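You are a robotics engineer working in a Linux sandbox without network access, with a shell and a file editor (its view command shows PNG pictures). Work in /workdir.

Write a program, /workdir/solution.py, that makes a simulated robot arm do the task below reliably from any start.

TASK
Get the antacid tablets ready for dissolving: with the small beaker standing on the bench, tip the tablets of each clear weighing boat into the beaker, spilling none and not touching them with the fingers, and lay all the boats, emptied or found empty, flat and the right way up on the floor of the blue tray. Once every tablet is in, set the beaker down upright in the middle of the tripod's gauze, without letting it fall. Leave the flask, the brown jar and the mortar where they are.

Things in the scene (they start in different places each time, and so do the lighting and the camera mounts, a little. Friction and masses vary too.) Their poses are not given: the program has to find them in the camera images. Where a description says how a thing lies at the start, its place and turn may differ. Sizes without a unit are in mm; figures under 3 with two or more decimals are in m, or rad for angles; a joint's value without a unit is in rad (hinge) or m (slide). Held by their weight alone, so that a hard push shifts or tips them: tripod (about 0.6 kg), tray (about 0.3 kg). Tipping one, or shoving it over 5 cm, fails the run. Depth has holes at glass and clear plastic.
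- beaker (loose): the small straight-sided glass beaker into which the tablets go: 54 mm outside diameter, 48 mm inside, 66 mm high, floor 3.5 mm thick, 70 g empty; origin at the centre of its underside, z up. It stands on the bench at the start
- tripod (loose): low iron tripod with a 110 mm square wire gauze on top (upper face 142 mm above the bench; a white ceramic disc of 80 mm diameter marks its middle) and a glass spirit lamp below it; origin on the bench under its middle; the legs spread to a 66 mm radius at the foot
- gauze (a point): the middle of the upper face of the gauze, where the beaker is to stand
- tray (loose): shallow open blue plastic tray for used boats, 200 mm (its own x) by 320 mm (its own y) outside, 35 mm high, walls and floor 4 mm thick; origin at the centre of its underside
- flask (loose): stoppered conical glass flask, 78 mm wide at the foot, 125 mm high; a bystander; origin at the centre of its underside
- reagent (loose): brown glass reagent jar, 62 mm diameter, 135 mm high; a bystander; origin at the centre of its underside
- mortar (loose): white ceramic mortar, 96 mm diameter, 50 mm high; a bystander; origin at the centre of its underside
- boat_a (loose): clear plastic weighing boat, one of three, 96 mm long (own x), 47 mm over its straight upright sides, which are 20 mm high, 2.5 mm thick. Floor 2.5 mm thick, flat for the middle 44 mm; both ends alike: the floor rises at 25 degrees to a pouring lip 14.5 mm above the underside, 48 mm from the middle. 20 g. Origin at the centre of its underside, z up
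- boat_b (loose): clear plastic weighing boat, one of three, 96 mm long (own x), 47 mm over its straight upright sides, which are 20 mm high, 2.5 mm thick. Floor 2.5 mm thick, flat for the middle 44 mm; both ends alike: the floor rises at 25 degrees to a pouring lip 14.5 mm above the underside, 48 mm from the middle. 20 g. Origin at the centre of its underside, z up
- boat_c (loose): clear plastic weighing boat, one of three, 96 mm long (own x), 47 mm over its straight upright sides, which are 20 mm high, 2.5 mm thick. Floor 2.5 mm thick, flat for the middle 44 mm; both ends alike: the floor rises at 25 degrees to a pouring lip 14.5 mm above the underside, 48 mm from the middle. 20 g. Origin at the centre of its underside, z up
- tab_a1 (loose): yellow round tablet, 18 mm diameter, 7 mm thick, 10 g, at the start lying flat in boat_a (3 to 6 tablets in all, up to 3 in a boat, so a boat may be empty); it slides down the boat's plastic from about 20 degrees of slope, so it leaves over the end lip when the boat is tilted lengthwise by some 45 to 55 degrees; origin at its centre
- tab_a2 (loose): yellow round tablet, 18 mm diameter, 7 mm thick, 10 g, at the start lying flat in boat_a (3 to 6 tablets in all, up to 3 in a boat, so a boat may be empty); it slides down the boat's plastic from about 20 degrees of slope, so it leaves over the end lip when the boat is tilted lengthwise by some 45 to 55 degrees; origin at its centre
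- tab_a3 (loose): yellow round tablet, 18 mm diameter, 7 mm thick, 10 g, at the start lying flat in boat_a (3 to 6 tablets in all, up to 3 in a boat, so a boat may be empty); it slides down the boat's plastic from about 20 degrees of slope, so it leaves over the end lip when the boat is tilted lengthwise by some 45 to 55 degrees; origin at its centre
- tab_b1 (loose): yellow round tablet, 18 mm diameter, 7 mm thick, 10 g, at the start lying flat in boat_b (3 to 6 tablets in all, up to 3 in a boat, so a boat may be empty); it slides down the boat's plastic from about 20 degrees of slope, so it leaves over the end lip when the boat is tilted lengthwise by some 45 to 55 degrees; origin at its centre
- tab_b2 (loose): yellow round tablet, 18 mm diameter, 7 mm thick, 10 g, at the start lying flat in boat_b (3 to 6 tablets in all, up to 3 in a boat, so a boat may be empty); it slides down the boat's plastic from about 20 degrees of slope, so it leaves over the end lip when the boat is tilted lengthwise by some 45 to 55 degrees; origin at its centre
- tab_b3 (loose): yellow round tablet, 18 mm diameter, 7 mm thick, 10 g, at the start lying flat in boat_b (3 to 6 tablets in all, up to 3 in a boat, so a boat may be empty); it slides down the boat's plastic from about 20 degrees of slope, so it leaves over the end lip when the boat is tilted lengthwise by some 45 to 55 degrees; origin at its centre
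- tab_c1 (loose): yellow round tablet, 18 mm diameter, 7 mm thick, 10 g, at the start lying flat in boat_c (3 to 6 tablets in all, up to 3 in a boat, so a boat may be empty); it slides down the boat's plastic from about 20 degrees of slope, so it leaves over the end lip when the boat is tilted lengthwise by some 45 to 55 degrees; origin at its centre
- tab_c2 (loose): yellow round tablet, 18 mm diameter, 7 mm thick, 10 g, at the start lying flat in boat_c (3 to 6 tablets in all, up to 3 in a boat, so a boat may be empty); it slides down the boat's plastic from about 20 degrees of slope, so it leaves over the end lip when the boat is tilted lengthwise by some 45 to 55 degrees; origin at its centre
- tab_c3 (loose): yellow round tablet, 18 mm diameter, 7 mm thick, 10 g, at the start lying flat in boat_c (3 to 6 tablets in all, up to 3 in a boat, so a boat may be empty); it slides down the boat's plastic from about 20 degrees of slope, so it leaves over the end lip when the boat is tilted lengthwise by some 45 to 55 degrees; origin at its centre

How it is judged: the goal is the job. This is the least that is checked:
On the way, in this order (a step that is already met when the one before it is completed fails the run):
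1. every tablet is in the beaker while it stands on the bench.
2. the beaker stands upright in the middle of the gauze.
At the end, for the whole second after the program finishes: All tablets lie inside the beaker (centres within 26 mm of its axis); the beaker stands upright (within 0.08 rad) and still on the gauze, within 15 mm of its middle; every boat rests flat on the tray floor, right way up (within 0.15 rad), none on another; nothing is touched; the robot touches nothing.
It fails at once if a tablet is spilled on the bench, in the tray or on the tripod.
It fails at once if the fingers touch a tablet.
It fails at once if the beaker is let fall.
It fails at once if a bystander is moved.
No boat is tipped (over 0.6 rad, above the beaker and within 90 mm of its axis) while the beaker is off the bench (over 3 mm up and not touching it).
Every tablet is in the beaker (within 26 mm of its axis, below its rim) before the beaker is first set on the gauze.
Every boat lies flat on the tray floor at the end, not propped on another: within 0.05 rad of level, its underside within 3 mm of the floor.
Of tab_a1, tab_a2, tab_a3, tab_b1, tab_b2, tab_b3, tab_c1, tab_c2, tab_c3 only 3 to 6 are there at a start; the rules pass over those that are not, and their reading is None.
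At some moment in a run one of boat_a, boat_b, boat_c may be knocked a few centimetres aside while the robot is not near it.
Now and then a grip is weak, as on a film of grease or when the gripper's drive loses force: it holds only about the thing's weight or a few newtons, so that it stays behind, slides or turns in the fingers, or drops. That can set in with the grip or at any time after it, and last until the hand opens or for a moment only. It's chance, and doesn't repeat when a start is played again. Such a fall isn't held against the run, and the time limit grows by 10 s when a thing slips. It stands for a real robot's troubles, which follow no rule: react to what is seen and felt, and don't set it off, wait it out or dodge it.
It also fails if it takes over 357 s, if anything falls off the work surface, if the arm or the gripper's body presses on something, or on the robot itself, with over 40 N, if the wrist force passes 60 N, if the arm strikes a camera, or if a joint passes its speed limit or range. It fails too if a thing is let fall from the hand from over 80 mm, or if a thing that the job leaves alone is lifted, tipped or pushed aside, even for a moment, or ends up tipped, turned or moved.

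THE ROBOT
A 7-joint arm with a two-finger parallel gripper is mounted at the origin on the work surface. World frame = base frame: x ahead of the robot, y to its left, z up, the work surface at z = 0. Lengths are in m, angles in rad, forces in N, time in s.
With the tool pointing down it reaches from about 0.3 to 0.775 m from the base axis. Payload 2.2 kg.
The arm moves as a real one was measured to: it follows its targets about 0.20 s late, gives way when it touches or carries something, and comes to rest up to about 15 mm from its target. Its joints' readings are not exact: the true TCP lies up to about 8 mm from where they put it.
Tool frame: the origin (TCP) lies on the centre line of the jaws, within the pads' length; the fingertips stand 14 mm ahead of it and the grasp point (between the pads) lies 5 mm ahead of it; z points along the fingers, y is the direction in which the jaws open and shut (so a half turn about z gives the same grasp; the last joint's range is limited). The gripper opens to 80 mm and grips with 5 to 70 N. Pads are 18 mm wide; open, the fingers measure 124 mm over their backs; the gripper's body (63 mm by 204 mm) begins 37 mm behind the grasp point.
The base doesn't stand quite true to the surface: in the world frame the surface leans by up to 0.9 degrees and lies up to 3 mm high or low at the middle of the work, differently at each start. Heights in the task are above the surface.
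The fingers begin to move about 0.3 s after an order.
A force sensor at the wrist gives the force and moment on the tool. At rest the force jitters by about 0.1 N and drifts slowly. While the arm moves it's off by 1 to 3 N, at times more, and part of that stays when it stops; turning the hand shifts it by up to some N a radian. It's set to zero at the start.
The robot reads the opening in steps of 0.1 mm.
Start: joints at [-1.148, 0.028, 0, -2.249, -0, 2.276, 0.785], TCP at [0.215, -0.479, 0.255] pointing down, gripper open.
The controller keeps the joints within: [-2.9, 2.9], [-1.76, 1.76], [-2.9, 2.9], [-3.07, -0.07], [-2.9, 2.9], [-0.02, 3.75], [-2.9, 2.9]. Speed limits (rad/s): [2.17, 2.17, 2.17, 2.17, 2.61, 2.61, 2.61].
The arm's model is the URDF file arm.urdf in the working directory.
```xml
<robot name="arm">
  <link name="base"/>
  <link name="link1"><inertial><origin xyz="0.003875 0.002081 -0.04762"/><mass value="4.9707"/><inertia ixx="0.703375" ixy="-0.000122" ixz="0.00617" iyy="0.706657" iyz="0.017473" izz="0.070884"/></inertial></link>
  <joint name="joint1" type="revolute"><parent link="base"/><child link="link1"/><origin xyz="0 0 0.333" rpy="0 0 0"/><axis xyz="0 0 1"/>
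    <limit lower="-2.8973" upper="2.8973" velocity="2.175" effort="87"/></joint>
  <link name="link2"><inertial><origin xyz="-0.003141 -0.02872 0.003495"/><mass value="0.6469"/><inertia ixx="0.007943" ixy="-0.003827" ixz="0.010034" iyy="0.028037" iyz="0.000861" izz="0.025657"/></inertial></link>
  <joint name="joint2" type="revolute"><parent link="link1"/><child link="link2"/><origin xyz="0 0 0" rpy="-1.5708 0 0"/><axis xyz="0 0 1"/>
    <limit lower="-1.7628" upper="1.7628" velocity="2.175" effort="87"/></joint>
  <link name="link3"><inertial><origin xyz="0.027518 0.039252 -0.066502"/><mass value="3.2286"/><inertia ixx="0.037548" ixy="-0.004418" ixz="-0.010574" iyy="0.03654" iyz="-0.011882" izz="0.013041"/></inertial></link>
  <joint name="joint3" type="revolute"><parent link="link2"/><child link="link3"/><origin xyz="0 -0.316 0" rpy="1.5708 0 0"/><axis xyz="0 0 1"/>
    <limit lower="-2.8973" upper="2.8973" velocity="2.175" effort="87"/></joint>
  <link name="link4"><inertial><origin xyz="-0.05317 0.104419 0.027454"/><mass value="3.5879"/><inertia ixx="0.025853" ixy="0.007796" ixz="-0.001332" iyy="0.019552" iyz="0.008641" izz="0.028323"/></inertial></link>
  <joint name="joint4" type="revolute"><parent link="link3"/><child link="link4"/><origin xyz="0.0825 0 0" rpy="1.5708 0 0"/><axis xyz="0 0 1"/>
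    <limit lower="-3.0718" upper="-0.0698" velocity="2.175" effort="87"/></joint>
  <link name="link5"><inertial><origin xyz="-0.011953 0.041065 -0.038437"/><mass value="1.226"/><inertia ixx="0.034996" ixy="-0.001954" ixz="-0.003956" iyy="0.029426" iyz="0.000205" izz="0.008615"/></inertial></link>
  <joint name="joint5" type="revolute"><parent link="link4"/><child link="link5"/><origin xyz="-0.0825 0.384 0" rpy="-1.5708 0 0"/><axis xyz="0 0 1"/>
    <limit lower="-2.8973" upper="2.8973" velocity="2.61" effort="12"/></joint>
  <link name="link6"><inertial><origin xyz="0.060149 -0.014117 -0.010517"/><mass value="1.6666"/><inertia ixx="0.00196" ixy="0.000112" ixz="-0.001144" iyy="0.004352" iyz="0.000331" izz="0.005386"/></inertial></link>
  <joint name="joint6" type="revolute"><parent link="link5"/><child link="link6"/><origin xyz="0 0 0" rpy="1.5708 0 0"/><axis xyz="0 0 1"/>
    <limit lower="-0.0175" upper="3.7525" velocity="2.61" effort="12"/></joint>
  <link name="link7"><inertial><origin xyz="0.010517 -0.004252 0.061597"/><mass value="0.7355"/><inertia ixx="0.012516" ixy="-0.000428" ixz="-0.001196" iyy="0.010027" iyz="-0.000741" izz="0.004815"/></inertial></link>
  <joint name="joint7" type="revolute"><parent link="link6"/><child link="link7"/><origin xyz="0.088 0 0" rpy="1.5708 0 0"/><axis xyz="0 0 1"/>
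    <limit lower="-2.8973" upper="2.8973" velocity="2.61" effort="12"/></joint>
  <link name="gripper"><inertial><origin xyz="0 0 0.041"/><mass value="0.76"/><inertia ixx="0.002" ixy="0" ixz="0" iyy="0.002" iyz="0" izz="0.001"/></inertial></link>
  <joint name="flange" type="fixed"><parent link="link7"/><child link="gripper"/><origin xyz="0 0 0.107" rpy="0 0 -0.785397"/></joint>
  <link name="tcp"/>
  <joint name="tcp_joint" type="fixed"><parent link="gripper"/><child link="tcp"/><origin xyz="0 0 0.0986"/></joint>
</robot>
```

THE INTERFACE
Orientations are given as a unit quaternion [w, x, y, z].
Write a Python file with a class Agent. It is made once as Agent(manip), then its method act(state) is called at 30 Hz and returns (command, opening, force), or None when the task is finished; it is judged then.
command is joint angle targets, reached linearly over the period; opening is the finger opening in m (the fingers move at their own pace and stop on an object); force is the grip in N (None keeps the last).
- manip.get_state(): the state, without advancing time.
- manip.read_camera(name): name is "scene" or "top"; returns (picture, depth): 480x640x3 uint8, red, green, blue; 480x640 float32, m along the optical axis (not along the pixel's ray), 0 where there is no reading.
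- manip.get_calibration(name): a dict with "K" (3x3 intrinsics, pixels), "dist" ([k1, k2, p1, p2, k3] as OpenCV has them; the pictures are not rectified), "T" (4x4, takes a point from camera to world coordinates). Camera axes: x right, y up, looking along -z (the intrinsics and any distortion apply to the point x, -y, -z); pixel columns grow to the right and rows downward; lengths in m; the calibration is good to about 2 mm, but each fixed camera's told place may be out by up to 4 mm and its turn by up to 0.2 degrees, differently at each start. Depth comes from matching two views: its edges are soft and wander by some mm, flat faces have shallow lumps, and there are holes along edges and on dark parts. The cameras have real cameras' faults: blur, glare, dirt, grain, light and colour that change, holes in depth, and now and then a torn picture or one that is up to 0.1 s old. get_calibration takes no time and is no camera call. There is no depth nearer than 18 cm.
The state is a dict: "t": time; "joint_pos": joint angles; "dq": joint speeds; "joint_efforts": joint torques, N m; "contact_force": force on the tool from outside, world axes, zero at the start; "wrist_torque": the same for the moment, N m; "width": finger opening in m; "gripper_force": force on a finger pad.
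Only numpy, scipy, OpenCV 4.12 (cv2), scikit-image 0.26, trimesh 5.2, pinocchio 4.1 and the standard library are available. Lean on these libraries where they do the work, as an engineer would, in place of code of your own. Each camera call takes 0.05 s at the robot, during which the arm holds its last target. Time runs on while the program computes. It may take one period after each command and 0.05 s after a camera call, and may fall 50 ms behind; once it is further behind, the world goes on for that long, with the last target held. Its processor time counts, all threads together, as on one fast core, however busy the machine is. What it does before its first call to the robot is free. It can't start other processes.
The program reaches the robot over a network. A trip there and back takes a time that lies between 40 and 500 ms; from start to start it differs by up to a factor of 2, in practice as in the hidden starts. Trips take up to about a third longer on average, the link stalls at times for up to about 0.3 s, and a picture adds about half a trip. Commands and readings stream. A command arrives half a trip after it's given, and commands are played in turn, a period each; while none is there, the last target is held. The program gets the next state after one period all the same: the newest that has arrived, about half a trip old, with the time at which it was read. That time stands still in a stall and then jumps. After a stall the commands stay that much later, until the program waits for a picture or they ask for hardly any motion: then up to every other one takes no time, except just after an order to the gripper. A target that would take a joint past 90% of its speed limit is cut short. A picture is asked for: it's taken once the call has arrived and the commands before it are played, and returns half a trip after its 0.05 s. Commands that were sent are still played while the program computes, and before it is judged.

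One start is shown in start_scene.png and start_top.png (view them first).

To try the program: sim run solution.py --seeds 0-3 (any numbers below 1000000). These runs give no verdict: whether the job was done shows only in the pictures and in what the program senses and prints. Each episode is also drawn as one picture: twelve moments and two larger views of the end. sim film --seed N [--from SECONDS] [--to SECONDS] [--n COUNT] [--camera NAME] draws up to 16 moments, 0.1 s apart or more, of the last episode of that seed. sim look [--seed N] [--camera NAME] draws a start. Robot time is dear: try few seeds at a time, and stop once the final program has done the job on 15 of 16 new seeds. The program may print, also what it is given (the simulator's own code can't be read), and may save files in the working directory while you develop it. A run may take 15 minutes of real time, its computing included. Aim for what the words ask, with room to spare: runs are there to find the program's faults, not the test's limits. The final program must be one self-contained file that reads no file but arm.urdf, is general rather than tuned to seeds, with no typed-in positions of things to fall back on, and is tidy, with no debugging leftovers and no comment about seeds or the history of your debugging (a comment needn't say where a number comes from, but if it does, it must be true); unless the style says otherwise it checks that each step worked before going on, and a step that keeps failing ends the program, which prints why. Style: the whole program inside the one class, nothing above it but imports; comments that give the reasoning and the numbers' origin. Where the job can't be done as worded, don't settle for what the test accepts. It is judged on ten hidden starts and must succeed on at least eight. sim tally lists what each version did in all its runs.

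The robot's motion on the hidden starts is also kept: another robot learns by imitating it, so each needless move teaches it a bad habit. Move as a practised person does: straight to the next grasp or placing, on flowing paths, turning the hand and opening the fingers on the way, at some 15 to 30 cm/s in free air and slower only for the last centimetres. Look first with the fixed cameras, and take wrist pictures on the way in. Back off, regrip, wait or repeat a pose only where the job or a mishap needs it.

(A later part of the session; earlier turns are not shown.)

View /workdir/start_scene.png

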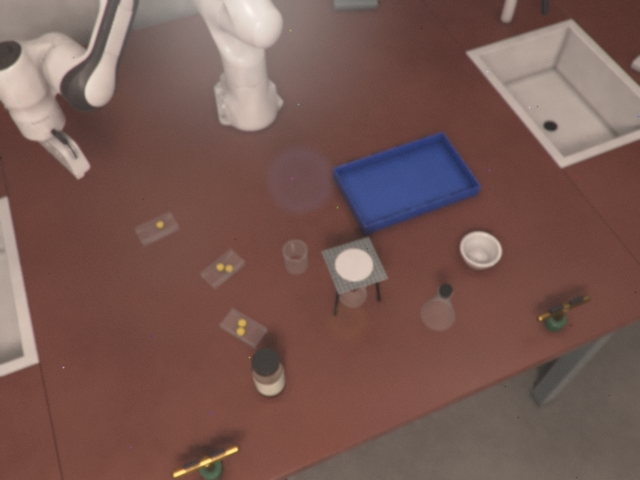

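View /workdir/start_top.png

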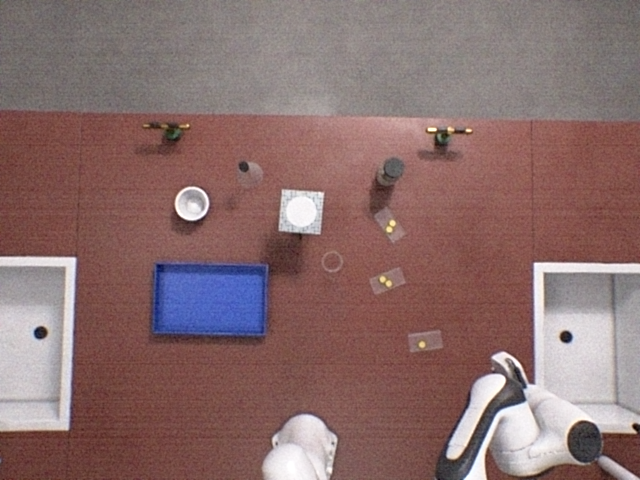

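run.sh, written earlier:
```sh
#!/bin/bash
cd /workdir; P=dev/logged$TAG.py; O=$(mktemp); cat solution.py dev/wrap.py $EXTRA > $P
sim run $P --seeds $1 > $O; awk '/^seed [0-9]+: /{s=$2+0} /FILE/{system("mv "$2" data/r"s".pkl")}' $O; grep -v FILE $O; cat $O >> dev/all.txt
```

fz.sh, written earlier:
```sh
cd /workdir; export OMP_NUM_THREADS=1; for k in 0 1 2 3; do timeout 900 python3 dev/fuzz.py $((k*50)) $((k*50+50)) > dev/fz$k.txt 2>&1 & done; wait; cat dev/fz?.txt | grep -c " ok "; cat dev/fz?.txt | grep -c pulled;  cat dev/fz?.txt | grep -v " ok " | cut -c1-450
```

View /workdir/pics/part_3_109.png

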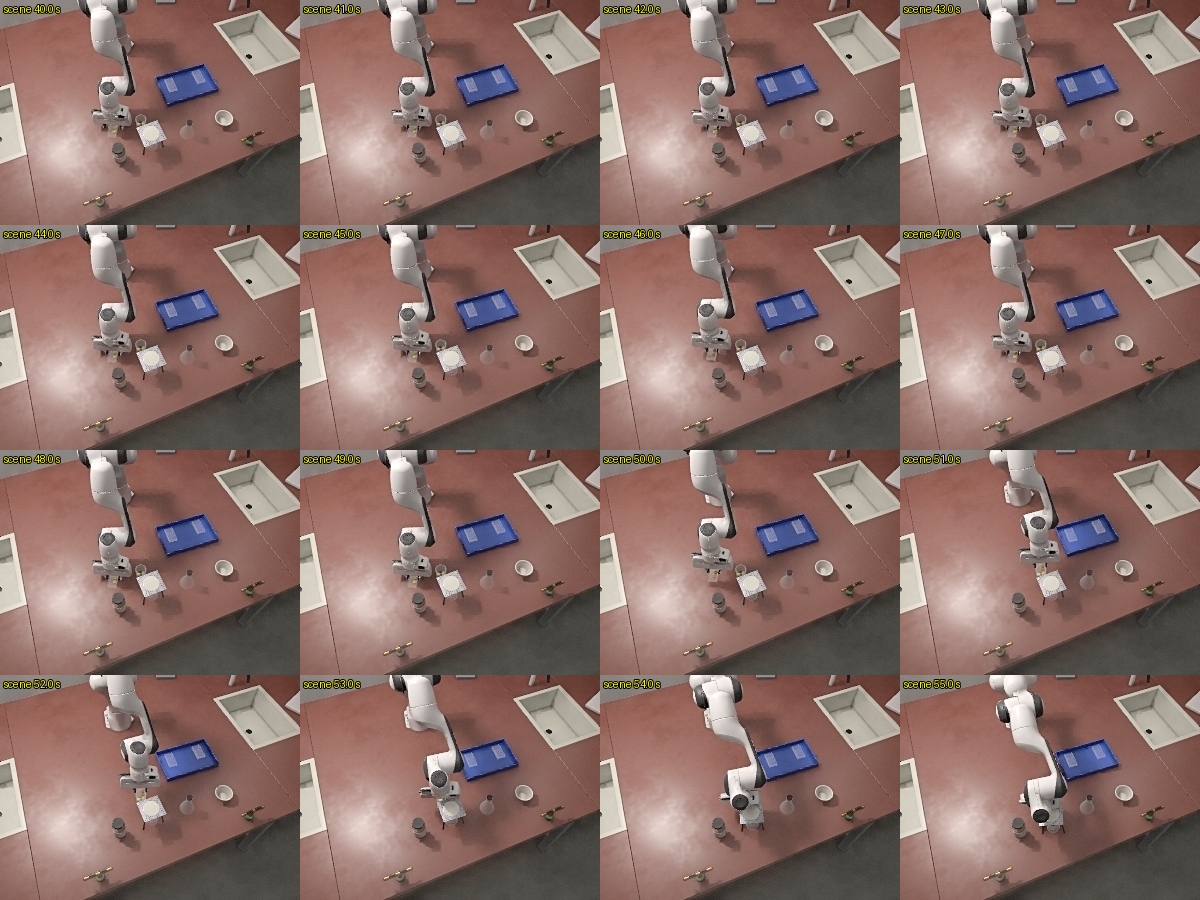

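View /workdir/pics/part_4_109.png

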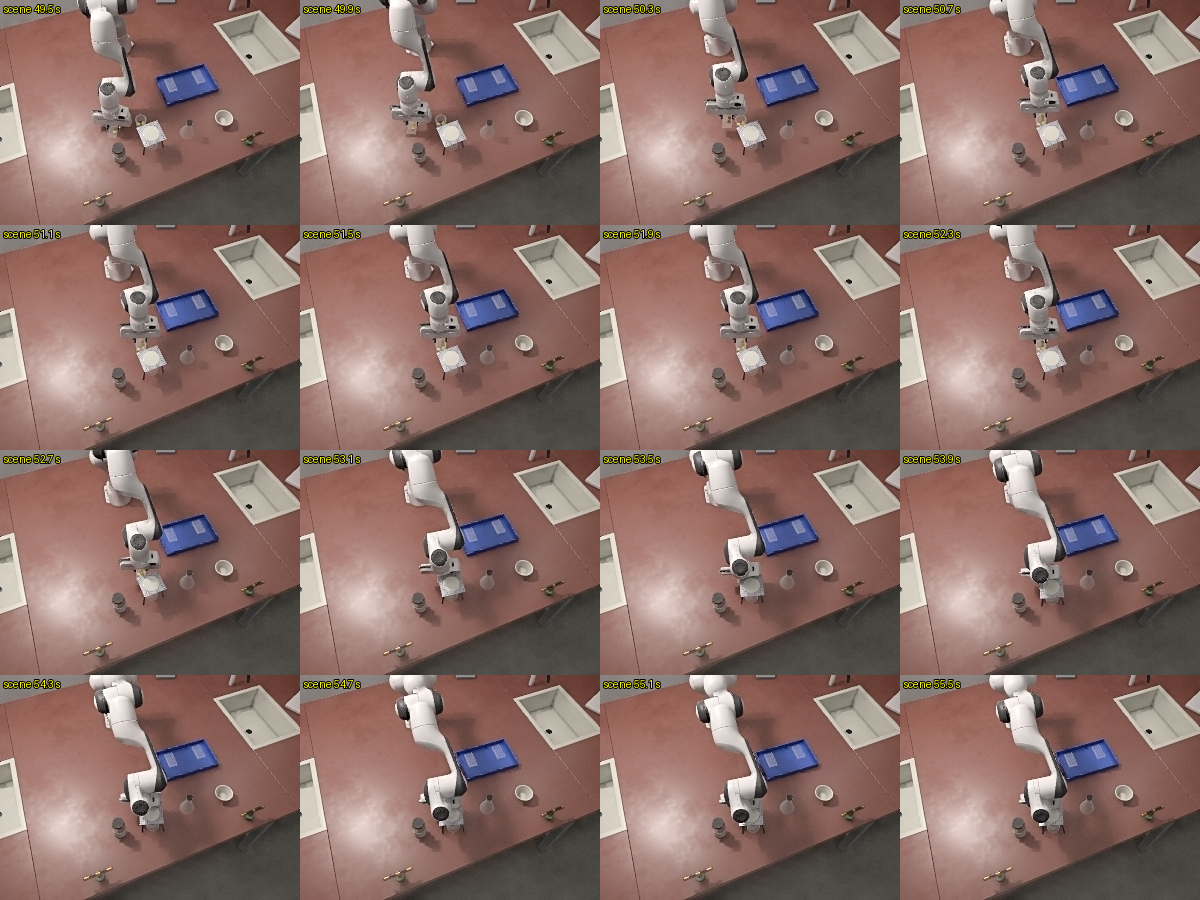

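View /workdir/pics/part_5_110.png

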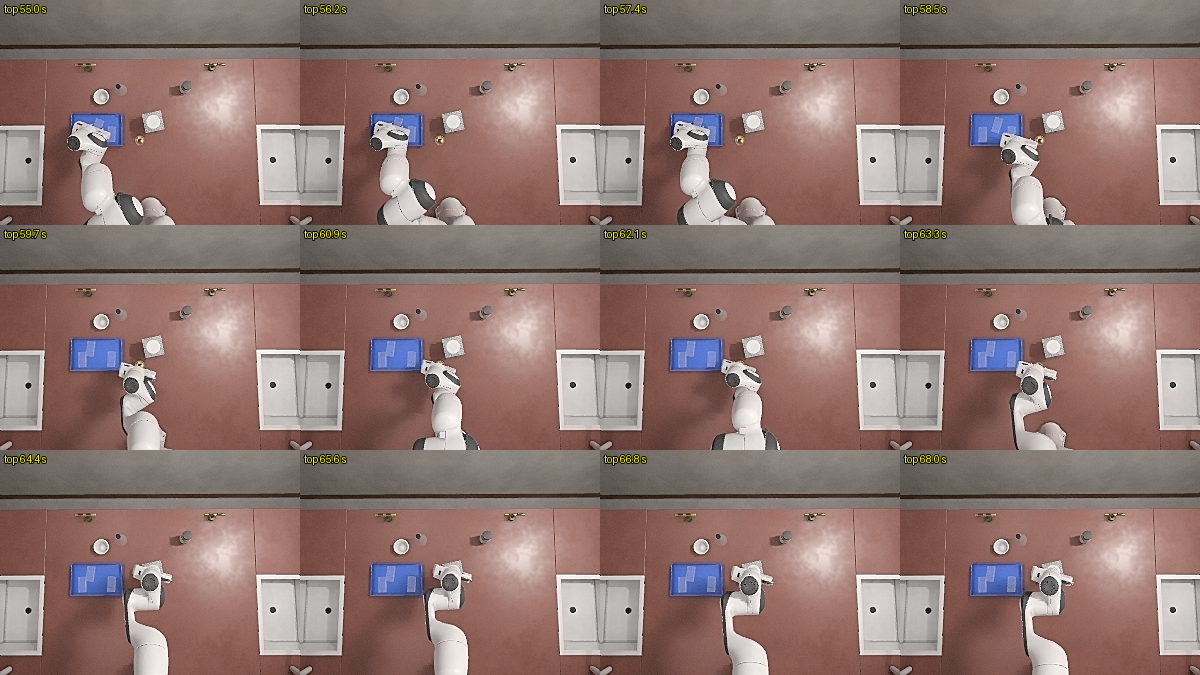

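```bash
cd /workdir && export OMP_NUM_THREADS=1; cat dev/cap.py; dev/run.sh 109
```

```text
import numpy as np, pickle, time, os
class Agent:
    def __init__(s, manip):
        s.m=manip
    def act(s, st):
        d={'t0':time.time(),'cal':{n:s.m.get_calibration(n) for n in('scene','top')},'st':st,'scene':[],'top':[],'t':[]}
        for i in range(2):
            for n in('scene','top'):
                d[n].append(s.m.read_camera(n)); d['t'].append(s.m.get_state()['t'])
        pass
        pickle.dump(d,open('data/cap_%d.pkl'%(time.time()*1000),'wb'))
        return None
seed 109: ran (81.55 s, 1.85 s of it while the program computed)
  peaks (forces smoothed over 0.04 s; joint_speed as a share of its limit): {'wrist_N': 25.63, 'joint_speed': 0.51}
  printed:
      0.0 s  3 of the 3 boats hold tablets
       plan b10 l12 k0 s1 [ 0.391 -0.423  0.015 -0.96  -0.209] r40 pour-18
       4.3 check 0.823 [ 0.1 -0.5]
       5.7 touch -2.682
       10.8 hold 0.781 [-0.5  0.8  0.2 -7. ]
       10.8 offset [-0.   0.6 -2.7]
       10.8 beaker 0.775 [-0.2 -0.1]
       17.6 set [ 1.7  0.7 -0.1 -1.4 -5.8]
     18.1 s  laid a boat in the tray
       plan b10 l12 k0 s1 [ 0.427 -0.152  0.015  1.18  -0.209] r29 pour21
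       23.0 check 0.807 [-0.9  0.9]
       23.0 check 0.795 [1.2 1.5]
       27.7 hold 0.807 [-4.8  3.5 -4.7 -5. ]
       27.7 offset [-3.6  2.5 -2.7]
       27.7 beaker 0.749 [0.8 0.4]
       35.0 set [ 0.4 -0.7 -1.7  0.8 -4.6]
     35.6 s  laid a boat in the tray
       plan b10 l12 k0 s-1 [ 0.542 -0.228  0.015  2.665  0.209] r17 pour161
       38.7 check 0.802 [ 0.6 -0.2]
       38.7 check 0.818 [0.1 0.7]
     42.3 s  the grip has gone weak: taking hold again
       44.6 set [ 3.7  0.4  1.3 -0.3 11.7]
       49.0 hold 0.643 [-3.8 -0.5  0.1  1.7]
       49.0 offset [-2.2  2.5 -2.7]
     52.3 s  the hand ran into something
       58.1 set [ 1.8  0.2  0.2 -0.9  3. ]
       61.6 beaker 0.791 [-30.3  13.9]
       61.6 gauze 0.451 [41.3 -4.7]
       61.6 stray 10.755
       plan b28 l20 k0 s-1 [0.516 0.008 0.015 2.803 0.349] r10 
       67.8 set [ 2.  -0.  -0.6 -0.6  8.4]
     68.3 s  laid a boat in the tray
       plan beaker [ 0.547 -0.067  0.048  2.88   0.   ] r0 
       72.2 check 0.808 [-1.2 -0.4]
       72.2 beaker 0.795 [-0.6  0.7]
       72.2 stray 11.733
       72.2 gauze 0.55 [1.2 1.7]
       77.4 set [ 0.  -0.7  1.2  3.7  3.1]
       80.0 beaker 0.806 [0.8 1.8]
     80.0 s  set the beaker on the gauze
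     80.0 s  done
seed 109 drawn, picture: /workdir/pics/film_68_109.png
1 run
```

```bash
cd /workdir && export OMP_NUM_THREADS=1; cat > dev/d4.py <<'E'
exec(open('dev/rp.py').read())
print(a.gauze[:3,3],a.yaw_of(a.gauze),a.beaker[:3,3]);a.boats=[];ob=a.obstacles(beaker=False)
for l in L[::3]:
    if 11<l['t']<15.5 or 49<l['t']<53 :
        a.state=l;a.offset=l['off'];a.x=l['x'];x=a.measured()
        print(round(l['t'],2),x,np.array(l['contact_force']).round(1),np.array(l['wrist_torque']).round(2),(a.clearance(x,ob,.047)*1e3).round(),(a.clearance(a.x,ob,.047)*1e3).round(),round(a.arm_clearance([np.array(l['joint_pos'])])*1e3))
E
python3 dev/d4.py 109; sim film --seed 109 --from 49.2 --to 52.5 --n 4
```

```text
[(0, 'top', 0.0), (1, 'top', 0.0), (2, 'scene', 0.0), (3, 'scene', 0.0), (4, 'scene', 3.7), (5, 'top', 9.8), (6, 'scene', 9.8), (7, 'scene', 22.4), (8, 'top', 26.6), (9, 'scene', 26.6), (10, 'scene', 38.2), (11, 'top', 47.9), (12, 'scene', 47.9), (13, 'top', 60.6), (14, 'scene', 60.6), (15, 'top', 71.0), (16, 'scene', 71.0), (17, 'top', 79.0), (18, 'scene', 79.0)]
[ 0.712 -0.077  0.142] -0.00296924773805412 [ 0.577 -0.081  0.   ]
11.04 [ 0.487 -0.05   0.099 -0.319 -0.202] [ 0.3 -1.2 -0.6] [ 0.14  0.32 -0.03] [40.] [40.] 213
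11.16 [ 0.487 -0.05   0.099 -0.319 -0.202] [ 0.3 -1.2 -0.7] [ 0.14  0.33 -0.02] [40.] [40.] 213
11.26 [ 0.487 -0.05   0.099 -0.319 -0.202] [ 0.2 -1.  -0.6] [ 0.16  0.32 -0.03] [40.] [40.] 213
11.34 [ 0.487 -0.05   0.099 -0.319 -0.202] [ 0.3 -1.  -0.7] [ 0.15  0.32 -0.04] [40.] [40.] 213
11.44 [ 0.487 -0.05   0.099 -0.319 -0.202] [ 0.3 -1.2 -0.7] [ 0.17  0.31 -0.03] [40.] [40.] 213
11.54 [ 0.487 -0.05   0.099 -0.319 -0.198] [ 0.  -1.2 -0.6] [ 0.15  0.33 -0.02] [40.] [40.] 212
11.64 [ 0.488 -0.051  0.099 -0.319 -0.182] [-0.3 -0.9 -0.7] [ 0.16  0.31 -0.03] [40.] [40.] 210
11.72 [ 0.489 -0.052  0.1   -0.318 -0.157] [-0.3 -1.3 -0.3] [ 0.15  0.27 -0.03] [40.] [40.] 206
11.85 [ 0.493 -0.054  0.101 -0.317 -0.09 ] [ 0.1 -0.5 -0.9] [ 0.08  0.15 -0.05] [40.] [40.] 195
11.95 [ 0.497 -0.055  0.103 -0.316 -0.035] [ 0.3 -1.1 -0.5] [ 0.05  0.08 -0.04] [40.] [40.] 186
12.04 [ 0.5   -0.056  0.104 -0.316  0.017] [-0.3 -1.2 -0.3] [ 0.02 -0.02 -0.04] [40.] [40.] 178
12.15 [ 0.503 -0.057  0.105 -0.317  0.077] [-0.1 -1.5 -0.4] [ 0.   -0.11 -0.03] [40.] [40.] 169
12.23 [ 0.506 -0.058  0.106 -0.317  0.123] [ 0.4 -0.7 -0.5] [-0.03 -0.17 -0.04] [40.] [40.] 161
12.32 [ 0.51  -0.06   0.107 -0.318  0.174] [ 0.1 -1.1  0.3] [-0.04 -0.26 -0.04] [40.] [40.] 153
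12.45 [ 0.513 -0.061  0.109 -0.318  0.241] [ 0.5 -1.3 -0.5] [-0.1  -0.37 -0.03] [40.] [40.] 144
12.53 [ 0.515 -0.062  0.11  -0.318  0.282] [ 0.5 -1.1  0. ] [-0.1  -0.45 -0.02] [40.] [40.] 138
12.66 [ 0.517 -0.062  0.112 -0.319  0.335] [ 0.9 -1.4 -0.2] [-0.13 -0.51 -0.04] [40.] [40.] 133
12.73 [ 0.518 -0.063  0.114 -0.319  0.362] [ 1.1 -1.5  0.2] [-0.15 -0.52 -0.03] [40.] [40.] 129
12.86 [ 0.519 -0.063  0.115 -0.319  0.406] [ 0.2 -1.5 -0. ] [-0.17 -0.59 -0.05] [40.] [40.] 125
12.94 [ 0.52  -0.064  0.116 -0.32   0.435] [ 0.6 -1.6  0. ] [-0.18 -0.62 -0.03] [40.] [40.] 121
13.06 [ 0.521 -0.064  0.118 -0.32   0.475] [ 0.4 -1.7  0.4] [-0.21 -0.68 -0.03] [40.] [40.] 116
13.16 [ 0.522 -0.064  0.119 -0.32   0.51 ] [ 0.8 -1.3  0.2] [-0.22 -0.73 -0.05] [40.] [40.] 112
13.26 [ 0.523 -0.065  0.12  -0.32   0.544] [ 1.2 -1.6 -0.1] [-0.23 -0.76 -0.05] [40.] [40.] 109
13.34 [ 0.524 -0.065  0.121 -0.32   0.573] [ 0.7 -1.5  0.3] [-0.22 -0.8  -0.05] [40.] [38.] 105
13.46 [ 0.526 -0.066  0.122 -0.32   0.613] [ 0.6 -2.   0.1] [-0.26 -0.85 -0.03] [40.] [35.] 101
13.53 [ 0.527 -0.066  0.123 -0.32   0.639] [ 0.7 -1.9 -0.1] [-0.25 -0.89 -0.05] [40.] [31.] 98
13.63 [ 0.528 -0.067  0.124 -0.321  0.674] [ 1.  -1.2  0. ] [-0.26 -0.94 -0.05] [40.] [29.] 94
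13.76 [ 0.53  -0.067  0.125 -0.321  0.717] [ 1.3 -1.7  0.2] [-0.32 -0.98 -0.04] [38.] [27.] 90
13.82 [ 0.531 -0.068  0.126 -0.321  0.737] [ 0.8 -2.   0.3] [-0.3  -1.01 -0.04] [36.] [25.] 87
13.95 [ 0.533 -0.068  0.127 -0.321  0.78 ] [ 1.3 -1.1 -0.1] [-0.32 -1.03 -0.05] [31.] [24.] 82
14.05 [ 0.534 -0.068  0.127 -0.32   0.807] [ 1.1 -1.6 -0.3] [-0.35 -1.06 -0.05] [29.] [26.] 79
14.12 [ 0.535 -0.069  0.128 -0.319  0.821] [ 1.5 -1.2  0. ] [-0.35 -1.09 -0.06] [27.] [32.] 77
14.25 [ 0.536 -0.069  0.128 -0.318  0.844] [ 1.1 -1.7  0. ] [-0.34 -1.11 -0.06] [25.] [40.] 74
14.31 [ 0.537 -0.069  0.129 -0.318  0.854] [ 0.8 -1.7 -0.1] [-0.35 -1.12 -0.07] [24.] [40.] 73
14.44 [ 0.538 -0.069  0.13  -0.317  0.86 ] [ 0.9 -2.1 -0.4] [-0.35 -1.12 -0.05] [24.] [40.] 73
14.56 [ 0.54  -0.068  0.131 -0.318  0.814] [ 1.6 -1.5 -0.7] [-0.36 -1.16 -0.06] [28.] [40.] 82
14.62 [ 0.539 -0.066  0.133 -0.318  0.769] [ 2.1 -1.3 -0.2] [-0.33 -1.07 -0.06] [33.] [40.] 91
14.73 [ 0.536 -0.063  0.137 -0.316  0.681] [ 1.4 -1.4  0.5] [-0.31 -0.95 -0.05] [40.] [40.] 106
14.85 [ 0.531 -0.057  0.139 -0.311  0.591] [ 0.4 -2.3  1.3] [-0.33 -0.82  0.01] [40.] [40.] 120
14.96 [ 0.524 -0.043  0.137 -0.302  0.521] [ 2.3 -1.7  1. ] [-0.3  -0.75 -0.  ] [40.] [40.] 129
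15.05 [ 0.517 -0.024  0.134 -0.289  0.472] [ 2.5 -1.6  0.9] [-0.22 -0.69 -0.04] [40.] [40.] 134
15.15 [ 0.509  0.001  0.13  -0.275  0.425] [ 0.7 -1.2  0.9] [-0.14 -0.65 -0.04] [40.] [40.] 139
15.22 [ 0.502  0.02   0.128 -0.264  0.39 ] [-0.4 -2.4  0.7] [-0.12 -0.59 -0.05] [40.] [40.] 145
15.36 [ 0.491  0.055  0.124 -0.243  0.328] [ 2.9 -0.9 -0.1] [-0.09 -0.5  -0.05] [40.] [40.] 163
15.44 [ 0.485  0.077  0.121 -0.229  0.288] [ 2.2 -0.7  0. ] [-0.1  -0.45 -0.04] [40.] [40.] 178
49.19 [ 0.579 -0.082  0.102  2.822  0.199] [ 2.5  0.8 -0.3] [0.06 0.26 0.04] [32.] [32.] 150
49.27 [ 0.579 -0.082  0.102  2.822  0.199] [ 2.6  0.7 -0.1] [0.08 0.3  0.05] [32.] [31.] 150
49.38 [ 0.579 -0.082  0.102  2.822  0.199] [ 2.6  0.9 -0.2] [0.07 0.29 0.05] [32.] [29.] 150
49.44 [ 0.579 -0.082  0.102  2.822  0.199] [ 2.6  0.8 -0.1] [0.09 0.29 0.03] [32.] [27.] 150
49.58 [ 0.579 -0.082  0.102  2.822  0.198] [2.3 0.8 0. ] [0.08 0.29 0.03] [32.] [22.] 150
49.69 [ 0.579 -0.082  0.101  2.821  0.186] [ 1.7  0.7 -0. ] [0.07 0.27 0.04] [31.] [17.] 147
49.76 [ 0.58  -0.082  0.099  2.821  0.168] [2.1 1.  0.1] [0.08 0.26 0.03] [30.] [11.] 144
49.83 [ 0.58  -0.082  0.096  2.821  0.137] [2.1 0.9 0.5] [0.05 0.21 0.03] [28.] [5.] 139
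49.96 [ 0.582 -0.084  0.092  2.822  0.07 ] [ 2.5  0.5 -0.6] [0.02 0.12 0.05] [24.] [-2.] 129
50.05 [ 0.584 -0.084  0.088  2.822  0.018] [ 2.6  1.3 -0.4] [-0.05  0.04  0.04] [19.] [-8.] 121
50.19 [ 0.59  -0.085  0.085  2.823 -0.055] [3.3 0.1 2.4] [-0.11 -0.19  0.05] [10.] [-13.] 111
50.28 [ 0.593 -0.086  0.085  2.823 -0.102] [4.  0.4 4.6] [-0.16 -0.25  0.06] [3.] [-17.] 106
50.39 [ 0.596 -0.087  0.084  2.823 -0.159] [3.8 0.1 3.6] [-0.21 -0.3   0.04] [-4.] [-20.] 100
50.47 [ 0.597 -0.088  0.082  2.822 -0.201] [3.2 0.4 2.1] [-0.19 -0.31  0.04] [-8.] [-21.] 95
50.58 [ 0.596 -0.088  0.077  2.824 -0.262] [ 2.9 -0.2  0.2] [-0.11 -0.34  0.11] [-12.] [-23.] 86
50.67 [ 0.594 -0.087  0.072  2.824 -0.308] [ 2.6  1.6 -1. ] [-0.17 -0.4   0.08] [-15.] [-26.] 78
50.77 [ 0.593 -0.087  0.067  2.824 -0.349] [ 3.4  1.7 -0.3] [-0.18 -0.49  0.08] [-18.] [-29.] 71
50.83 [ 0.593 -0.086  0.065  2.824 -0.373] [ 2.7  1.1 -0.4] [-0.14 -0.44  0.12] [-21.] [-31.] 68
50.96 [ 0.593 -0.087  0.067  2.824 -0.408] [1.4 0.5 2.4] [-0.15 -0.42  0.13] [-21.] [-31.] 66
51.08 [ 0.593 -0.086  0.069  2.824 -0.447] [1.2 0.9 5.8] [-0.13 -0.32  0.11] [-23.] [-30.] 65
51.18 [ 0.593 -0.086  0.071  2.824 -0.479] [1.3 0.8 6.8] [-0.12 -0.26  0.12] [-25.] [-31.] 64
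51.28 [ 0.593 -0.086  0.073  2.824 -0.511] [0.6 1.1 8.6] [-0.1  -0.22  0.13] [-26.] [-31.] 63
51.39 [ 0.592 -0.086  0.075  2.824 -0.546] [ 0.2  0.8 10.3] [-0.09 -0.14  0.14] [-28.] [-31.] 61
51.48 [ 0.592 -0.087  0.077  2.824 -0.576] [-0.6  0.4 11.8] [-0.06 -0.02  0.17] [-29.] [-31.] 59
51.55 [ 0.592 -0.087  0.078  2.823 -0.599] [-0.4  0.8 13. ] [-0.02  0.05  0.17] [-30.] [-33.] 58
51.68 [ 0.591 -0.087  0.081  2.823 -0.644] [-1.9  0.1 14.8] [0.09 0.24 0.22] [-30.] [-35.] 55
51.78 [ 0.591 -0.087  0.083  2.823 -0.678] [-1.2  0.8 16.8] [0.15 0.37 0.24] [-30.] [-38.] 53
51.88 [ 0.59  -0.086  0.086  2.823 -0.712] [-2.4  0.8 18.3] [0.26 0.53 0.26] [-30.] [-41.] 51
51.99 [ 0.589 -0.086  0.088  2.824 -0.748] [-2.9  1.1 20.3] [0.35 0.67 0.31] [-30.] [-42.] 48
52.09 [ 0.589 -0.086  0.091  2.824 -0.778] [-3.2  0.8 21.6] [0.41 0.76 0.3 ] [-31.] [-42.] 46
52.17 [ 0.589 -0.086  0.092  2.825 -0.797] [-3.1  0.7 22. ] [0.45 0.8  0.33] [-31.] [-41.] 45
52.27 [ 0.589 -0.086  0.093  2.826 -0.815] [-3.9  0.7 23.2] [0.52 0.91 0.34] [-31.] [-41.] 44
52.39 [ 0.589 -0.086  0.095  2.827 -0.836] [-3.8  0.8 23.9] [0.58 0.98 0.34] [-31.] [-41.] 42
52.46 [ 0.589 -0.086  0.096  2.827 -0.844] [-3.2  1.1 22.2] [0.5  0.86 0.33] [-31.] [-41.] 42
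52.58 [ 0.59  -0.086  0.095  2.827 -0.839] [-2.6  0.  21.6] [0.38 0.76 0.37] [-31.] [-41.] 42
52.66 [ 0.59  -0.085  0.094  2.826 -0.831] [-2.9 -0.  23. ] [0.32 0.83 0.36] [-30.] [-40.] 42
52.79 [ 0.59  -0.085  0.094  2.826 -0.829] [-2.3  0.  21.2] [0.35 0.68 0.35] [-30.] [-36.] 42
52.89 [ 0.59  -0.085  0.094  2.826 -0.829] [-2.2  0.1 20.3] [0.34 0.62 0.32] [-30.] [-32.] 42
52.98 [ 0.59  -0.085  0.094  2.826 -0.829] [-2.   0.2 19.9] [0.33 0.62 0.32] [-30.] [-31.] 42
picture: /workdir/pics/part_6_109.png
```

```bash
cd /workdir && export OMP_NUM_THREADS=1; python3 - <<'E'
import sys;sys.path.insert(0,'dev');from ed import *
edit('''            if s.r.random()<2''','',fn='dev/fuzz.py') if 0 else None
edit('''st=dict(st,t=n/30,joint_pos=a.q,dq=np.zeros(7),gripper_force=25,width=a.w);''','''st=dict(st,t=n/30,joint_pos=a.q,dq=np.zeros(7),gripper_force=a.pad(r[1]),width=a.w);''',
'''    def choose_spot(s,h,*a):''','''    def pad(s,w):
        if s.held is not None and s.held is not getattr(s,'h0',None): s.h0=s.held;s.left=s.r.integers(1,130) if s.r.random()<.3 and s.nw<3 else 1e9;s.nw+=s.left<1e8
        if w>0: s.left=1e9
        s.left=getattr(s,'left',1e9)-1
        return 8 if s.left<0 else 25
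    nw=0
    def pouring_legs(s,h,yaw):
        if h.T[2,0]*0+h.T[0,0]*h.sign<0: s.out.append('FLIPPED')
        return (yield from A.pouring_legs(s,h,yaw))
    def choose_spot(s,h,*a):''',"and 'pulled' not in x","and 'pulled' not in x and 'gone weak' not in x",fn='dev/fuzz.py')
E
bash dev/fz.sh | head -2; grep -c FLIPPED dev/fz?.txt
python3 - <<'E'
import sys;sys.path.insert(0,'dev');from ed import *
edit('''best = SimpleNamespace(cost=cost + self.effort(qs), place=place, yaw=yaw)''','''best = SimpleNamespace(cost=cost + self.effort(qs), T=T, down=down)''',
'''options.append((cost + 0.4 * abs(yaw - x[3]), place, yaw))''','''options.append((cost + 0.4 * abs(yaw - x[3]), place, facing, yaw))''',
"for cost, place, yaw in sorted(options, key=lambda option: option[0]):","for cost, place, facing, yaw in sorted(options, key=lambda option: option[0]):",
'''            gap = 1 if held.boat is None else self.gap_to_boats(self.flat(place, yaw), held.boat)
''','''            T = self.flat(place, facing)
            gap = 1 if held.boat is None else self.gap_to_boats(T, held.boat)
''',
'''spots at which the hand can set down and open."""''','''spots at which the hand can set down and open:
        the load's pose T there, and the hand's pose down."""''',
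'''            down = self.hand_for(held, [0, 0, 0], spot.place, spot.yaw)
            above = self.way_out(down,''','''            above = self.way_out(spot.down,''',
"self.set_down(legs, down, anyhow=False)","self.set_down(legs, spot.down, anyhow=False)",
"boat.T, boat.loaded = self.flat(spot.place, spot.yaw), False","boat.T, boat.loaded = spot.T, False",
'''        down = self.hand_for(held, [0, 0, 0], spot.place, spot.yaw)
        drop = np.clip(level[2] - down[2], 0.008, 0.04)
        if np.linalg.norm((down - level)[:2]) > 0.01:
            over = self.moved(down, [0, 0, 0.045])
''','''        if np.linalg.norm((spot.down - level)[:2]) > 0.01:
            over = self.moved(spot.down, [0, 0, 0.045])
''','''        yield from self.set_down(legs, down, drop)
        T = self.flat(spot.place, spot.yaw)
        if held.boat is None:
            self.beaker = T
        else:
            held.boat.T = T
        return T
''','''        yield from self.set_down(legs, spot.down, drop=np.clip(level[2] - spot.down[2], 0.008, 0.04))
        if held.boat is None:
            self.beaker = spot.T
        else:
            held.boat.T = spot.T
        return spot.T
''','''        xs = self.pour_poses(held, yaw)
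        # Degrees''','''        xs = self.pour_poses(held, yaw)
        if self.clearance(xs, self.obstacles(held.boat, beaker=False), held.width, held).min() < 0:
            raise self.Blocked("as the boat sits in the fingers, there is no room to pour")
        # Degrees''',fn='dev/noted.py')
edit("s.hand_for(h,[0,0,0],r.place,r.yaw)","r.down",fn='dev/fuzz.py')
E
bash dev/fz.sh | cut -c1-420| head -20; for c in 11 12 13; do cat dev/fz?.txt | awk -v c=$c '{print $c"("$1")"}' | sort -n | head -8 | tr '\n' ' '; echo; done
```

```text
175
29
dev/fz0.txt:6
dev/fz1.txt:3
dev/fz2.txt:2
dev/fz3.txt:10
195
29
18 BAD 81s spot 18 gap 40 cpu 0.3 room 29 39 74 q5 1.3 q3 0.4 [b1 l12 k0 s1 r40 see0.9 pour-30] [b1 l12 k0 s1 r40 see1.0 pour-30] the grip has gone weak: taking hold again the grip has gone weak: taking hold again the grip has gone weak: taking hold again the grip stays weak [b1 l12 k0 s1 r11 see1.0 pour-30] [b1 l12 k0 s1 r40 see0.6 pour-30] [beaker -0.3 0.0 r0] done
87 BAD 78s spot 15 gap 19 cpu 0.1 room 29 39 66 q5 1.3 q3 0.2 [b1 l12 k0 s1 r40 see0.8 pour-15] the grip has gone weak: taking hold again the grip has gone weak: taking hold again the grip has gone weak: taking hold again the grip stays weak [b1 l12 k0 s1 r40 see1.0 pour-15] [b1 l12 k0 s1 r40 see0.7 pour-55] [b1 l12 k0 s1 r40 see0.8 pour-15] [beaker -0.3 0.0 r0] done
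137 BAD 90s spot 13 gap 21 cpu 0.7 room 17 14 28 q5 1.2 q3 0.2 [b19 l12 k0 s1 r29 see0.8 pour-56] [b19 l12 k0 s-1 r17 see0.9 pour123] [b24 l15 k22 s1 r20 see1.0] pulled a boat clear [b19 l12 k0 s1 r26 see1.0 pour-56] the grip has gone weak: taking hold again the grip has gone weak: taking hold again the grip has gone weak: taking hold again the grip stays weak [b19 l12 k0 s1 r17 see1.0 pour-56] [beaker 2.6 0.0 r0] do
178 BAD 83s spot 18 gap 42 cpu 0.1 room 6 39 47 q5 1.0 q3 0.8 [b1 l12 k0 s1 r29 see0.9 pour-49] [b1 l12 k0 s1 r27 see0.6 pour-49] the grip has gone weak: taking hold again the grip has gone weak: taking hold again the grip has gone weak: taking hold again the grip stays weak [b1 l12 k0 s1 r17 see1.0 pour-49] [b39 l15 k-22 s1 r9 see0.7] pulled a boat clear [b1 l12 k0 s1 r14 see0.7] [beaker -0.3 0.0 r0] done
Giving up: steps keep failing
187 BAD 202s spot 22 gap 84 cpu 0.4 room 22 39 98 q5 1.6 q3 0.2 [b1 l12 k0 s1 r40 see0.7 pour-57] [b1 l12 k0 s1 r14 see0.9 pour42] [b1 l12 k0 s-1 r40 see0.7 pour122] the grip has gone weak: taking hold again no free spot in the tray can be reached with this grasp [b1 l12 k0 s1 r31 see0.7 pour42] no free spot in the tray can be reached with this grasp [b1 l12 k0 s1 r40 see0.6 pour42] no free spot in the tray can be re
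-6(149) (Giving) 0(34) 2(96) 5(144) 5(40) 6(178) 7(133) 
(Giving) 9(111) 9(6) 10(12) 10(193) 10(91) 11(52) 12(1) 
-3(19) (Giving) 0(44) 3(153) 4(48) 5(57) 9(109) 10(180)
```

```bash
cd /workdir && export OMP_NUM_THREADS=1; python3 dev/dr2.py 187
```

View /workdir/pics/a.png

```text
Giving up: steps keep failing
187 BAD 202s spot 22 gap 84 cpu 0.6 room 22 39 98 q5 1.6 q3 0.2
```

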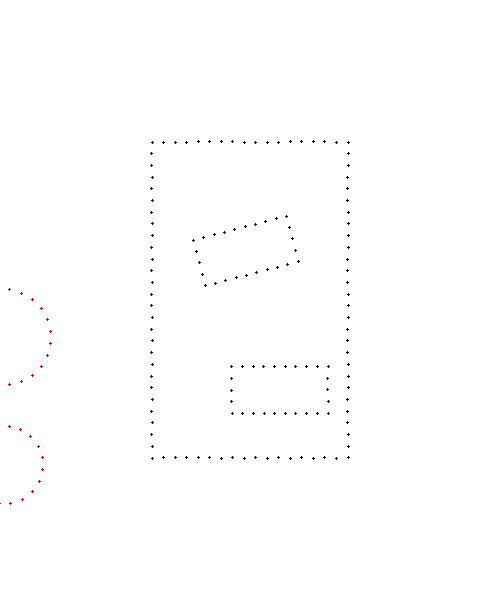

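```bash
cd /workdir && export OMP_NUM_THREADS=1; python3 - <<'E'
import sys;sys.path.insert(0,'dev');from ed import *
edit('''        self.jostled = False  # whether the tripod may have been brushed
''','''        self.jostled = False  # whether the tripod may have been brushed
        self.crowded = False  # whether the boats in the tray have left no room for the next
''','''            if spot is None:
                raise self.Blocked("no free''','''            self.crowded = spot is None
            if self.crowded:
                raise self.Blocked("no free''',
'''        """Deal with one boat: the nearest that can be grasped, or else free one that can't."""
        waiting = sorted(waiting, key=lambda b: np.linalg.norm(b.T[:2, 3] - self.x[:2]))
''','''        """Deal with one boat: the nearest that can be grasped, or else free one that can't. If the
        tray is crowded, the boat that has strayed nearest its middle is laid afresh first."""
        waiting = sorted(waiting, key=lambda b: np.linalg.norm(b.T[:2, 3] - self.x[:2]))
        if self.crowded:
            laid = filter(self.in_place, self.boats)
            waiting = sorted(laid, key=lambda b: np.linalg.norm((b.T - self.tray)[:2, 3]))[:1] + waiting
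''',fn='dev/noted.py')
E
python3 dev/fuzz.py 187 188 | cut -c1-700;bash dev/fz.sh | grep -v "stays weak" | cut -c1-420| head; python3 dev/off.py | grep -c "\] done"; python3 dev/strip.py; awk 'length>110' solution.py; sed -n '/^    def fly_to/,$p' solution.py
```

```text
187 BAD 87s spot 21 gap 43 cpu 0.3 room 22 39 98 q5 1.4 q3 0.2 [b1 l12 k0 s1 r40 see0.7 pour-57] [b1 l12 k0 s1 r14 see0.9 pour42] [b1 l12 k0 s-1 r40 see0.7 pour122] the grip has gone weak: taking hold again no free spot in the tray can be reached with this grasp [b1 l0 k0 s-1 r29 see0.6] [b1 l12 k0 s1 r31 see0.7 pour42] [beaker -0.3 0.0 r0] done
195
29
187 BAD 87s spot 21 gap 43 cpu 0.3 room 22 39 98 q5 1.4 q3 0.2 [b1 l12 k0 s1 r40 see0.7 pour-57] [b1 l12 k0 s1 r14 see0.9 pour42] [b1 l12 k0 s-1 r40 see0.7 pour122] the grip has gone weak: taking hold again no free spot in the tray can be reached with this grasp [b1 l0 k0 s-1 r29 see0.6] [b1 l12 k0 s1 r31 see0.7 pour42] [beaker -0.3 0.0 r0] done
42
    def fly_to(self, goal):
        """Leave the last thing and fly to the next, opening the fingers on the way."""
        yield from self.await_release()
        yield from self.move(self.flight(goal), self.open_when_clear)
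        self.opening = self.OPEN

    def last_look(self, camera, target):
        """One picture on the way in, since a boat may have been knocked; two if it raises doubts."""
        views = self.look([camera])
        if not self.check_boats(views, target) or target.seen_from is not self.x:
            views += self.look([name for name in self.cams if name != camera])
            if not (self.check_boats(views, target) or self.search(views)):
                raise self.Mishap("a boat is not where it was")

    def close_on_boat(self, boat, grasp, grip):
        """Go in and close the fingers. False if the boat has moved so far that it needs a new plan."""
        entry = grasp.hover.entry
        if boat.seen_from is self.x and np.linalg.norm(self.x[:3] - boat.T[:3, 3]) < 0.16:
            legs = self.flight(entry)  # only just looked, from close by
        else:
            yield from self.fly_to(grasp.hover.x)
            before = boat.T
            self.last_look(grasp.hover.camera, boat)
            shift = boat.T @ np.linalg.inv(before)
            rim = self.carry_points(before, self.boat_rim)
            if np.linalg.norm(self.carry_points(shift, rim) - rim, axis=1).max() > 0.008:
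                return False
            grasp.T = shift @ grasp.T
            grasp.x = np.r_[self.carry_points(shift, grasp.x[:3]), grasp.x[3:] + [self.yaw_of(shift), 0]]
            legs = [(entry, self.FAST)]
        if self.bench_felt or entry[2] - grasp.x[2] < 0.06:
            legs.append((self.gentle(grasp.x, entry), 0.2))
        else:
            yield from self.feel_bench(legs, grasp)
            legs = []
        yield from self.move(legs + [(grasp.x, 0.06)], grip=grip)
        return True

    def feel_bench(self, legs, grasp):
        """At the first grasp, let the fingertips brush the bench. That gives the hand's true height,
        which the cameras can't, and so the height of every boat in the fingers."""
        touch = grasp.x.copy()
        touch[2] = grasp.T[2, 3] + 0.009 * (np.cos(touch[4]) + abs(np.sin(touch[4])))
        if (yield from self.sink(legs, touch, doubt=0.011, drop=0.028)):
            error = touch[2] - self.where()[2, 3]
            if abs(error) > 0.013:
                raise self.Blocked("a finger came down on something")
            self.correct_offset([0, 0, error])
            self.bench_felt = True

    def pull_out(self, boat, grasp):
        """Slide a hemmed-in boat along the bench to where it can be grasped. The grip is light, so
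        that the boat can't shove what it meets if it swings."""
        if (yield from self.close_on_boat(boat, grasp, grip=8.0)):
            boat.sure, self.jostled = False, True
            yield from self.confirm_grip(self.BOAT_WIDTH + 0.009, slack=0.015)
            boat.T = grasp.after
            yield from self.move([(self.moved(grasp.end, [0, 0, 0.002]), self.NEAR)])
            self.opening = self.OPEN
            yield
            self.report("pulled a boat clear")

    def pouring_legs(self, held, yaw):
        """Carry the boat to the beaker and sight it. Returns the legs that tip it out and come away."""
        obstacles = self.obstacles(held.boat)
        legs = self.departure(obstacles)
        start = self.pour_poses(held, yaw)[0]
        yield from self.move(legs + self.fast(self.route(legs[-1][0], start, obstacles, held.width, held)))
        views = self.measure_hold(held)
        if not self.check_beaker(views):
            raise self.Mishap("the beaker is not where it was")
        if not self.check_boats(views):
            self.search(views)
        xs = self.pour_poses(held, yaw)
        if self.clearance(xs, self.obstacles(held.boat, beaker=False), held.width, held).min() < 0:
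            raise self.Blocked("as the boat sits in the fingers, there is no room to pour")
        # Degrees a second: slow where the tablets leave, so that they drop rather than fly, and
        # slowest at the end, which gives the last of them time to go.
        rates = [32] * 6 + [20] * 6 + [10]
        return [(x, np.radians(rate) / self.TURN) for x, rate in zip(xs[1:], rates)] + [
            (self.moved(xs[9], [0, 0, 0.018]), 0.18)]

    def clear_boat(self, boat, grasp):
        """Pick a boat up, pour it if it holds tablets, and lay it in the tray."""
        def deliver(held):
            if boat.loaded:
                legs = yield from self.pouring_legs(held, grasp.pour.yaw)
            else:
                legs = self.departure(self.obstacles(boat))
            spot = self.choose_spot(held, self.x, self.q, self.tray_spots(boat))
            self.crowded = spot is None
            if self.crowded:
                raise self.Blocked("no free spot in the tray can be reached with this grasp")
            obstacles = self.obstacles(boat)
            above = self.way_out(spot.down, obstacles, held.width, held)
            legs += self.fast(self.route(legs[-1][0], above, obstacles, held.width, held))
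            yield from self.set_down(legs, spot.down, anyhow=False)
            # Taken as empty until the next look at the tray says otherwise.
            boat.T, boat.loaded = spot.T, False
            self.report("laid a boat in the tray")

        if (yield from self.close_on_boat(boat, grasp, self.GRIP)):
            boat.sure = False
            yield from self.carry(grasp.T, grasp.sign, boat, deliver)

    def next_boat(self, waiting):
        """Deal with one boat: the nearest that can be grasped, or else free one that can't. If the
        tray is crowded, the boat that has strayed nearest its middle is laid afresh first."""
        waiting = sorted(waiting, key=lambda b: np.linalg.norm(b.T[:2, 3] - self.x[:2]))
        if self.crowded:
            laid = filter(self.in_place, self.boats)
            waiting = sorted(laid, key=lambda b: np.linalg.norm((b.T - self.tray)[:2, 3]))[:1] + waiting
        for choose, deal in ((self.choose_grasp, self.clear_boat), (self.choose_pull, self.pull_out)):
            for boat in waiting:
                grasp = choose(boat, self.x, self.q)
                if grasp is not None:
                    self.plan = grasp.x
                    yield from deal(boat, grasp)
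                    return
        if np.allclose(self.x, self.home, atol=0.02):
            raise RuntimeError("the hand can't get at a boat without striking something")
        yield from self.fly_to(self.home)  # plans that fail from a cramped pose may work from there

    def place_beaker(self):
        """Put the beaker on the gauze, unless the look on the way in shows more to be done first."""
        def deliver(held):
            obstacles = self.obstacles(beaker=False)
            down = self.hand_for(held, [0, 0, 0], self.gauze[:3, 3], grasp.yaw)
            legs = self.departure(obstacles)
            if self.x[2] < self.GAUZE_Z:
                # 35 mm over the gauze clears it even if the beaker has slid to the very fingertips.
                over = self.moved(down, [0, 0, 0.035])
                legs += self.fast(self.route(legs[-1][0], over, obstacles, held.width, held, room=0.03))
            yield from self.set_down(legs, down)
            self.beaker = self.gauze.copy()

        grasp = self.choose_beaker_grasp(self.x, self.q)
        self.plan = grasp.x
        entry = self.moved(grasp.x, -0.07 * self.hand(grasp.x)[:3, 2])
        yield from self.fly_to(entry)
        before = self.beaker
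        views = self.look()
        if not (self.check_boats(views) or self.search(views)) or not self.check_beaker(views):
            raise self.Mishap("something is not where it was")
        self.check_for_spills(views)
        self.check_gauze(views)
        shift = (self.beaker - before)[:3, 3]
        if not all(map(self.in_place, self.boats)) or np.linalg.norm(shift) > 0.008:
            return
        x = self.moved(grasp.x, shift)
        yield from self.move([(self.gentle(x, entry), 0.15), (x, 0.06)], grip=self.GRIP)
        yield from self.carry(self.beaker, 1, None, deliver)
        yield from self.await_release()
        self.opening = self.OPEN
        yield from self.move(self.departure(self.obstacles(beaker=False)))
        views = self.look()
        if not self.check_beaker(views, needed=True) or not (self.check_boats(views) or self.search(views)):
            raise self.Mishap("something is not where it was put")
        if not all(boat.sure for boat in self.boats):
            raise self.Mishap("a boat has not been seen since it was put down")
        # Should the beaker need setting down again, the hand must not make the same error.
        self.correct_offset((self.beaker - self.gauze)[:3, 3])
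        self.report("set the beaker on the gauze")

    def check_for_spills(self, views):
        if self.stray_tablet(views):
            raise RuntimeError("a tablet has been spilled, and the fingers may not touch it")

    def put_back(self, tray=False):
        """Stand the load somewhere safe close by, so that it can be gripped afresh. The gauze will
        do for the beaker, and the tray, if allowed, for an empty boat."""
        held = self.held
        held.committed = True
        obstacles = self.obstacles(held.boat, beaker=held.boat is not None)
        level = np.r_[self.x[:4], held.level]
        legs = [(self.x, self.FAST)]
        if abs(self.x[4] - held.level) > 0.1:
            level[2] += 0.015
            legs = [(level, self.NEAR)]
        spots = self.spots_nearby(held, level)
        if held.boat is None and level[2] > self.GAUZE_Z + self.BEAKER_GRIP_Z:
            spots.append((0, self.gauze[:3, 3], level[3]))
        if tray and held.boat is not None and not held.boat.loaded:
            spots += self.tray_spots(held.boat)
        spot = self.choose_spot(held, self.x, self.q, spots)
        if spot is None:
            raise RuntimeError("there is nowhere to put the load down")
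        if np.linalg.norm((spot.down - level)[:2]) > 0.01:
            over = self.moved(spot.down, [0, 0, 0.045])
            legs += [(x, 0.2) for x in self.route(level, over, obstacles, held.width, held)]
        yield from self.set_down(legs, spot.down, drop=np.clip(level[2] - spot.down[2], 0.008, 0.04))
        if held.boat is None:
            self.beaker = spot.T
        else:
            held.boat.T = spot.T
        return spot.T

    def recover(self):
        """Empty the hand, draw back, and find everything again."""
        held = self.held
        if held is not None:
            held.committed = True
        # Aim where the hand is, which ends any pressing.
        yield from self.wait(1.0, self.still)
        self.held = None
        yield from self.move([(self.measured(), self.NEAR)])
        if held is not None and self.state["width"] > held.width - 0.008:
            self.held = held
            if self.x[2] < 0.06:
                yield from self.move(self.departure(self.obstacles(held.boat, beaker=False)))
                self.search(self.look())
            yield from self.put_back()
        elif held is not None and held.boat is not None:
            # A lost boat is matched to the nearest one found. A lost beaker is sought first where
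            # it was grasped, not under the hand, where the glass lamp could pass for it.
            held.boat.T = self.flat((self.where() @ held.T)[:3, 3] * [1, 1, 0], self.x[3])
        self.opening = self.OPEN
        yield from self.await_release()
        yield from self.move(self.departure(self.obstacles(beaker=False)))
        for attempt in range(3):
            if attempt:
                aside = np.r_[self.x[:2] * max(0.8, 0.42 / np.hypot(*self.x[:2])), 0.27, self.x[3], 0]
                yield from self.fly_to(aside if attempt == 1 else self.home)
            views = self.look(frames=1 + (attempt > 0))
            if self.search(views) and (self.check_beaker(views, needed=True) or self.refind_beaker(views)):
                self.check_gauze(views)
                return self.check_for_spills(views)
        raise RuntimeError("a boat or the beaker is not to be found standing upright")

    def refind_beaker(self, views):
        on_gauze = self.fit_standing(views, self.beaker_parts, self.gauze, turns=False)
        T, quality = max(on_gauze, self.find_beaker(views, [b.T for b in self.boats]), key=lambda fit: fit[1])
        if quality > 0.55:
            self.beaker, self.pours = T, {}
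        return quality > 0.55

    def job(self):
        if not any(self.survey() for _ in range(3)):
            raise RuntimeError("not everything can be made out in the pictures")
        self.x = self.home = self.measured()
        self.home_q = self.q
        self.report(f"{sum(boat.loaded for boat in self.boats)} of the 3 boats hold tablets")
        upset = False
        # Four rounds do the job when all goes well.
        for _ in range(16):
            try:
                if upset:
                    upset = False
                    yield from self.recover()
                waiting = [boat for boat in self.boats if not self.in_place(boat)]
                if waiting and self.on_gauze() and any(boat.loaded for boat in waiting):
                    raise RuntimeError("a boat still holds a tablet, but the beaker is on the gauze")
                if waiting:
                    yield from self.next_boat(waiting)
                elif self.on_gauze() and np.linalg.norm((self.beaker - self.gauze)[:2, 3]) < 0.01:
                    self.report("done")
                    return
                else:
                    yield from self.place_beaker()
            except self.Mishap as why:
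                self.report(str(why))
                upset = True
                if isinstance(why, self.Blocked):
                    self.barred.append(self.plan)
                    self.jostled = True
        raise RuntimeError("steps keep failing")
```

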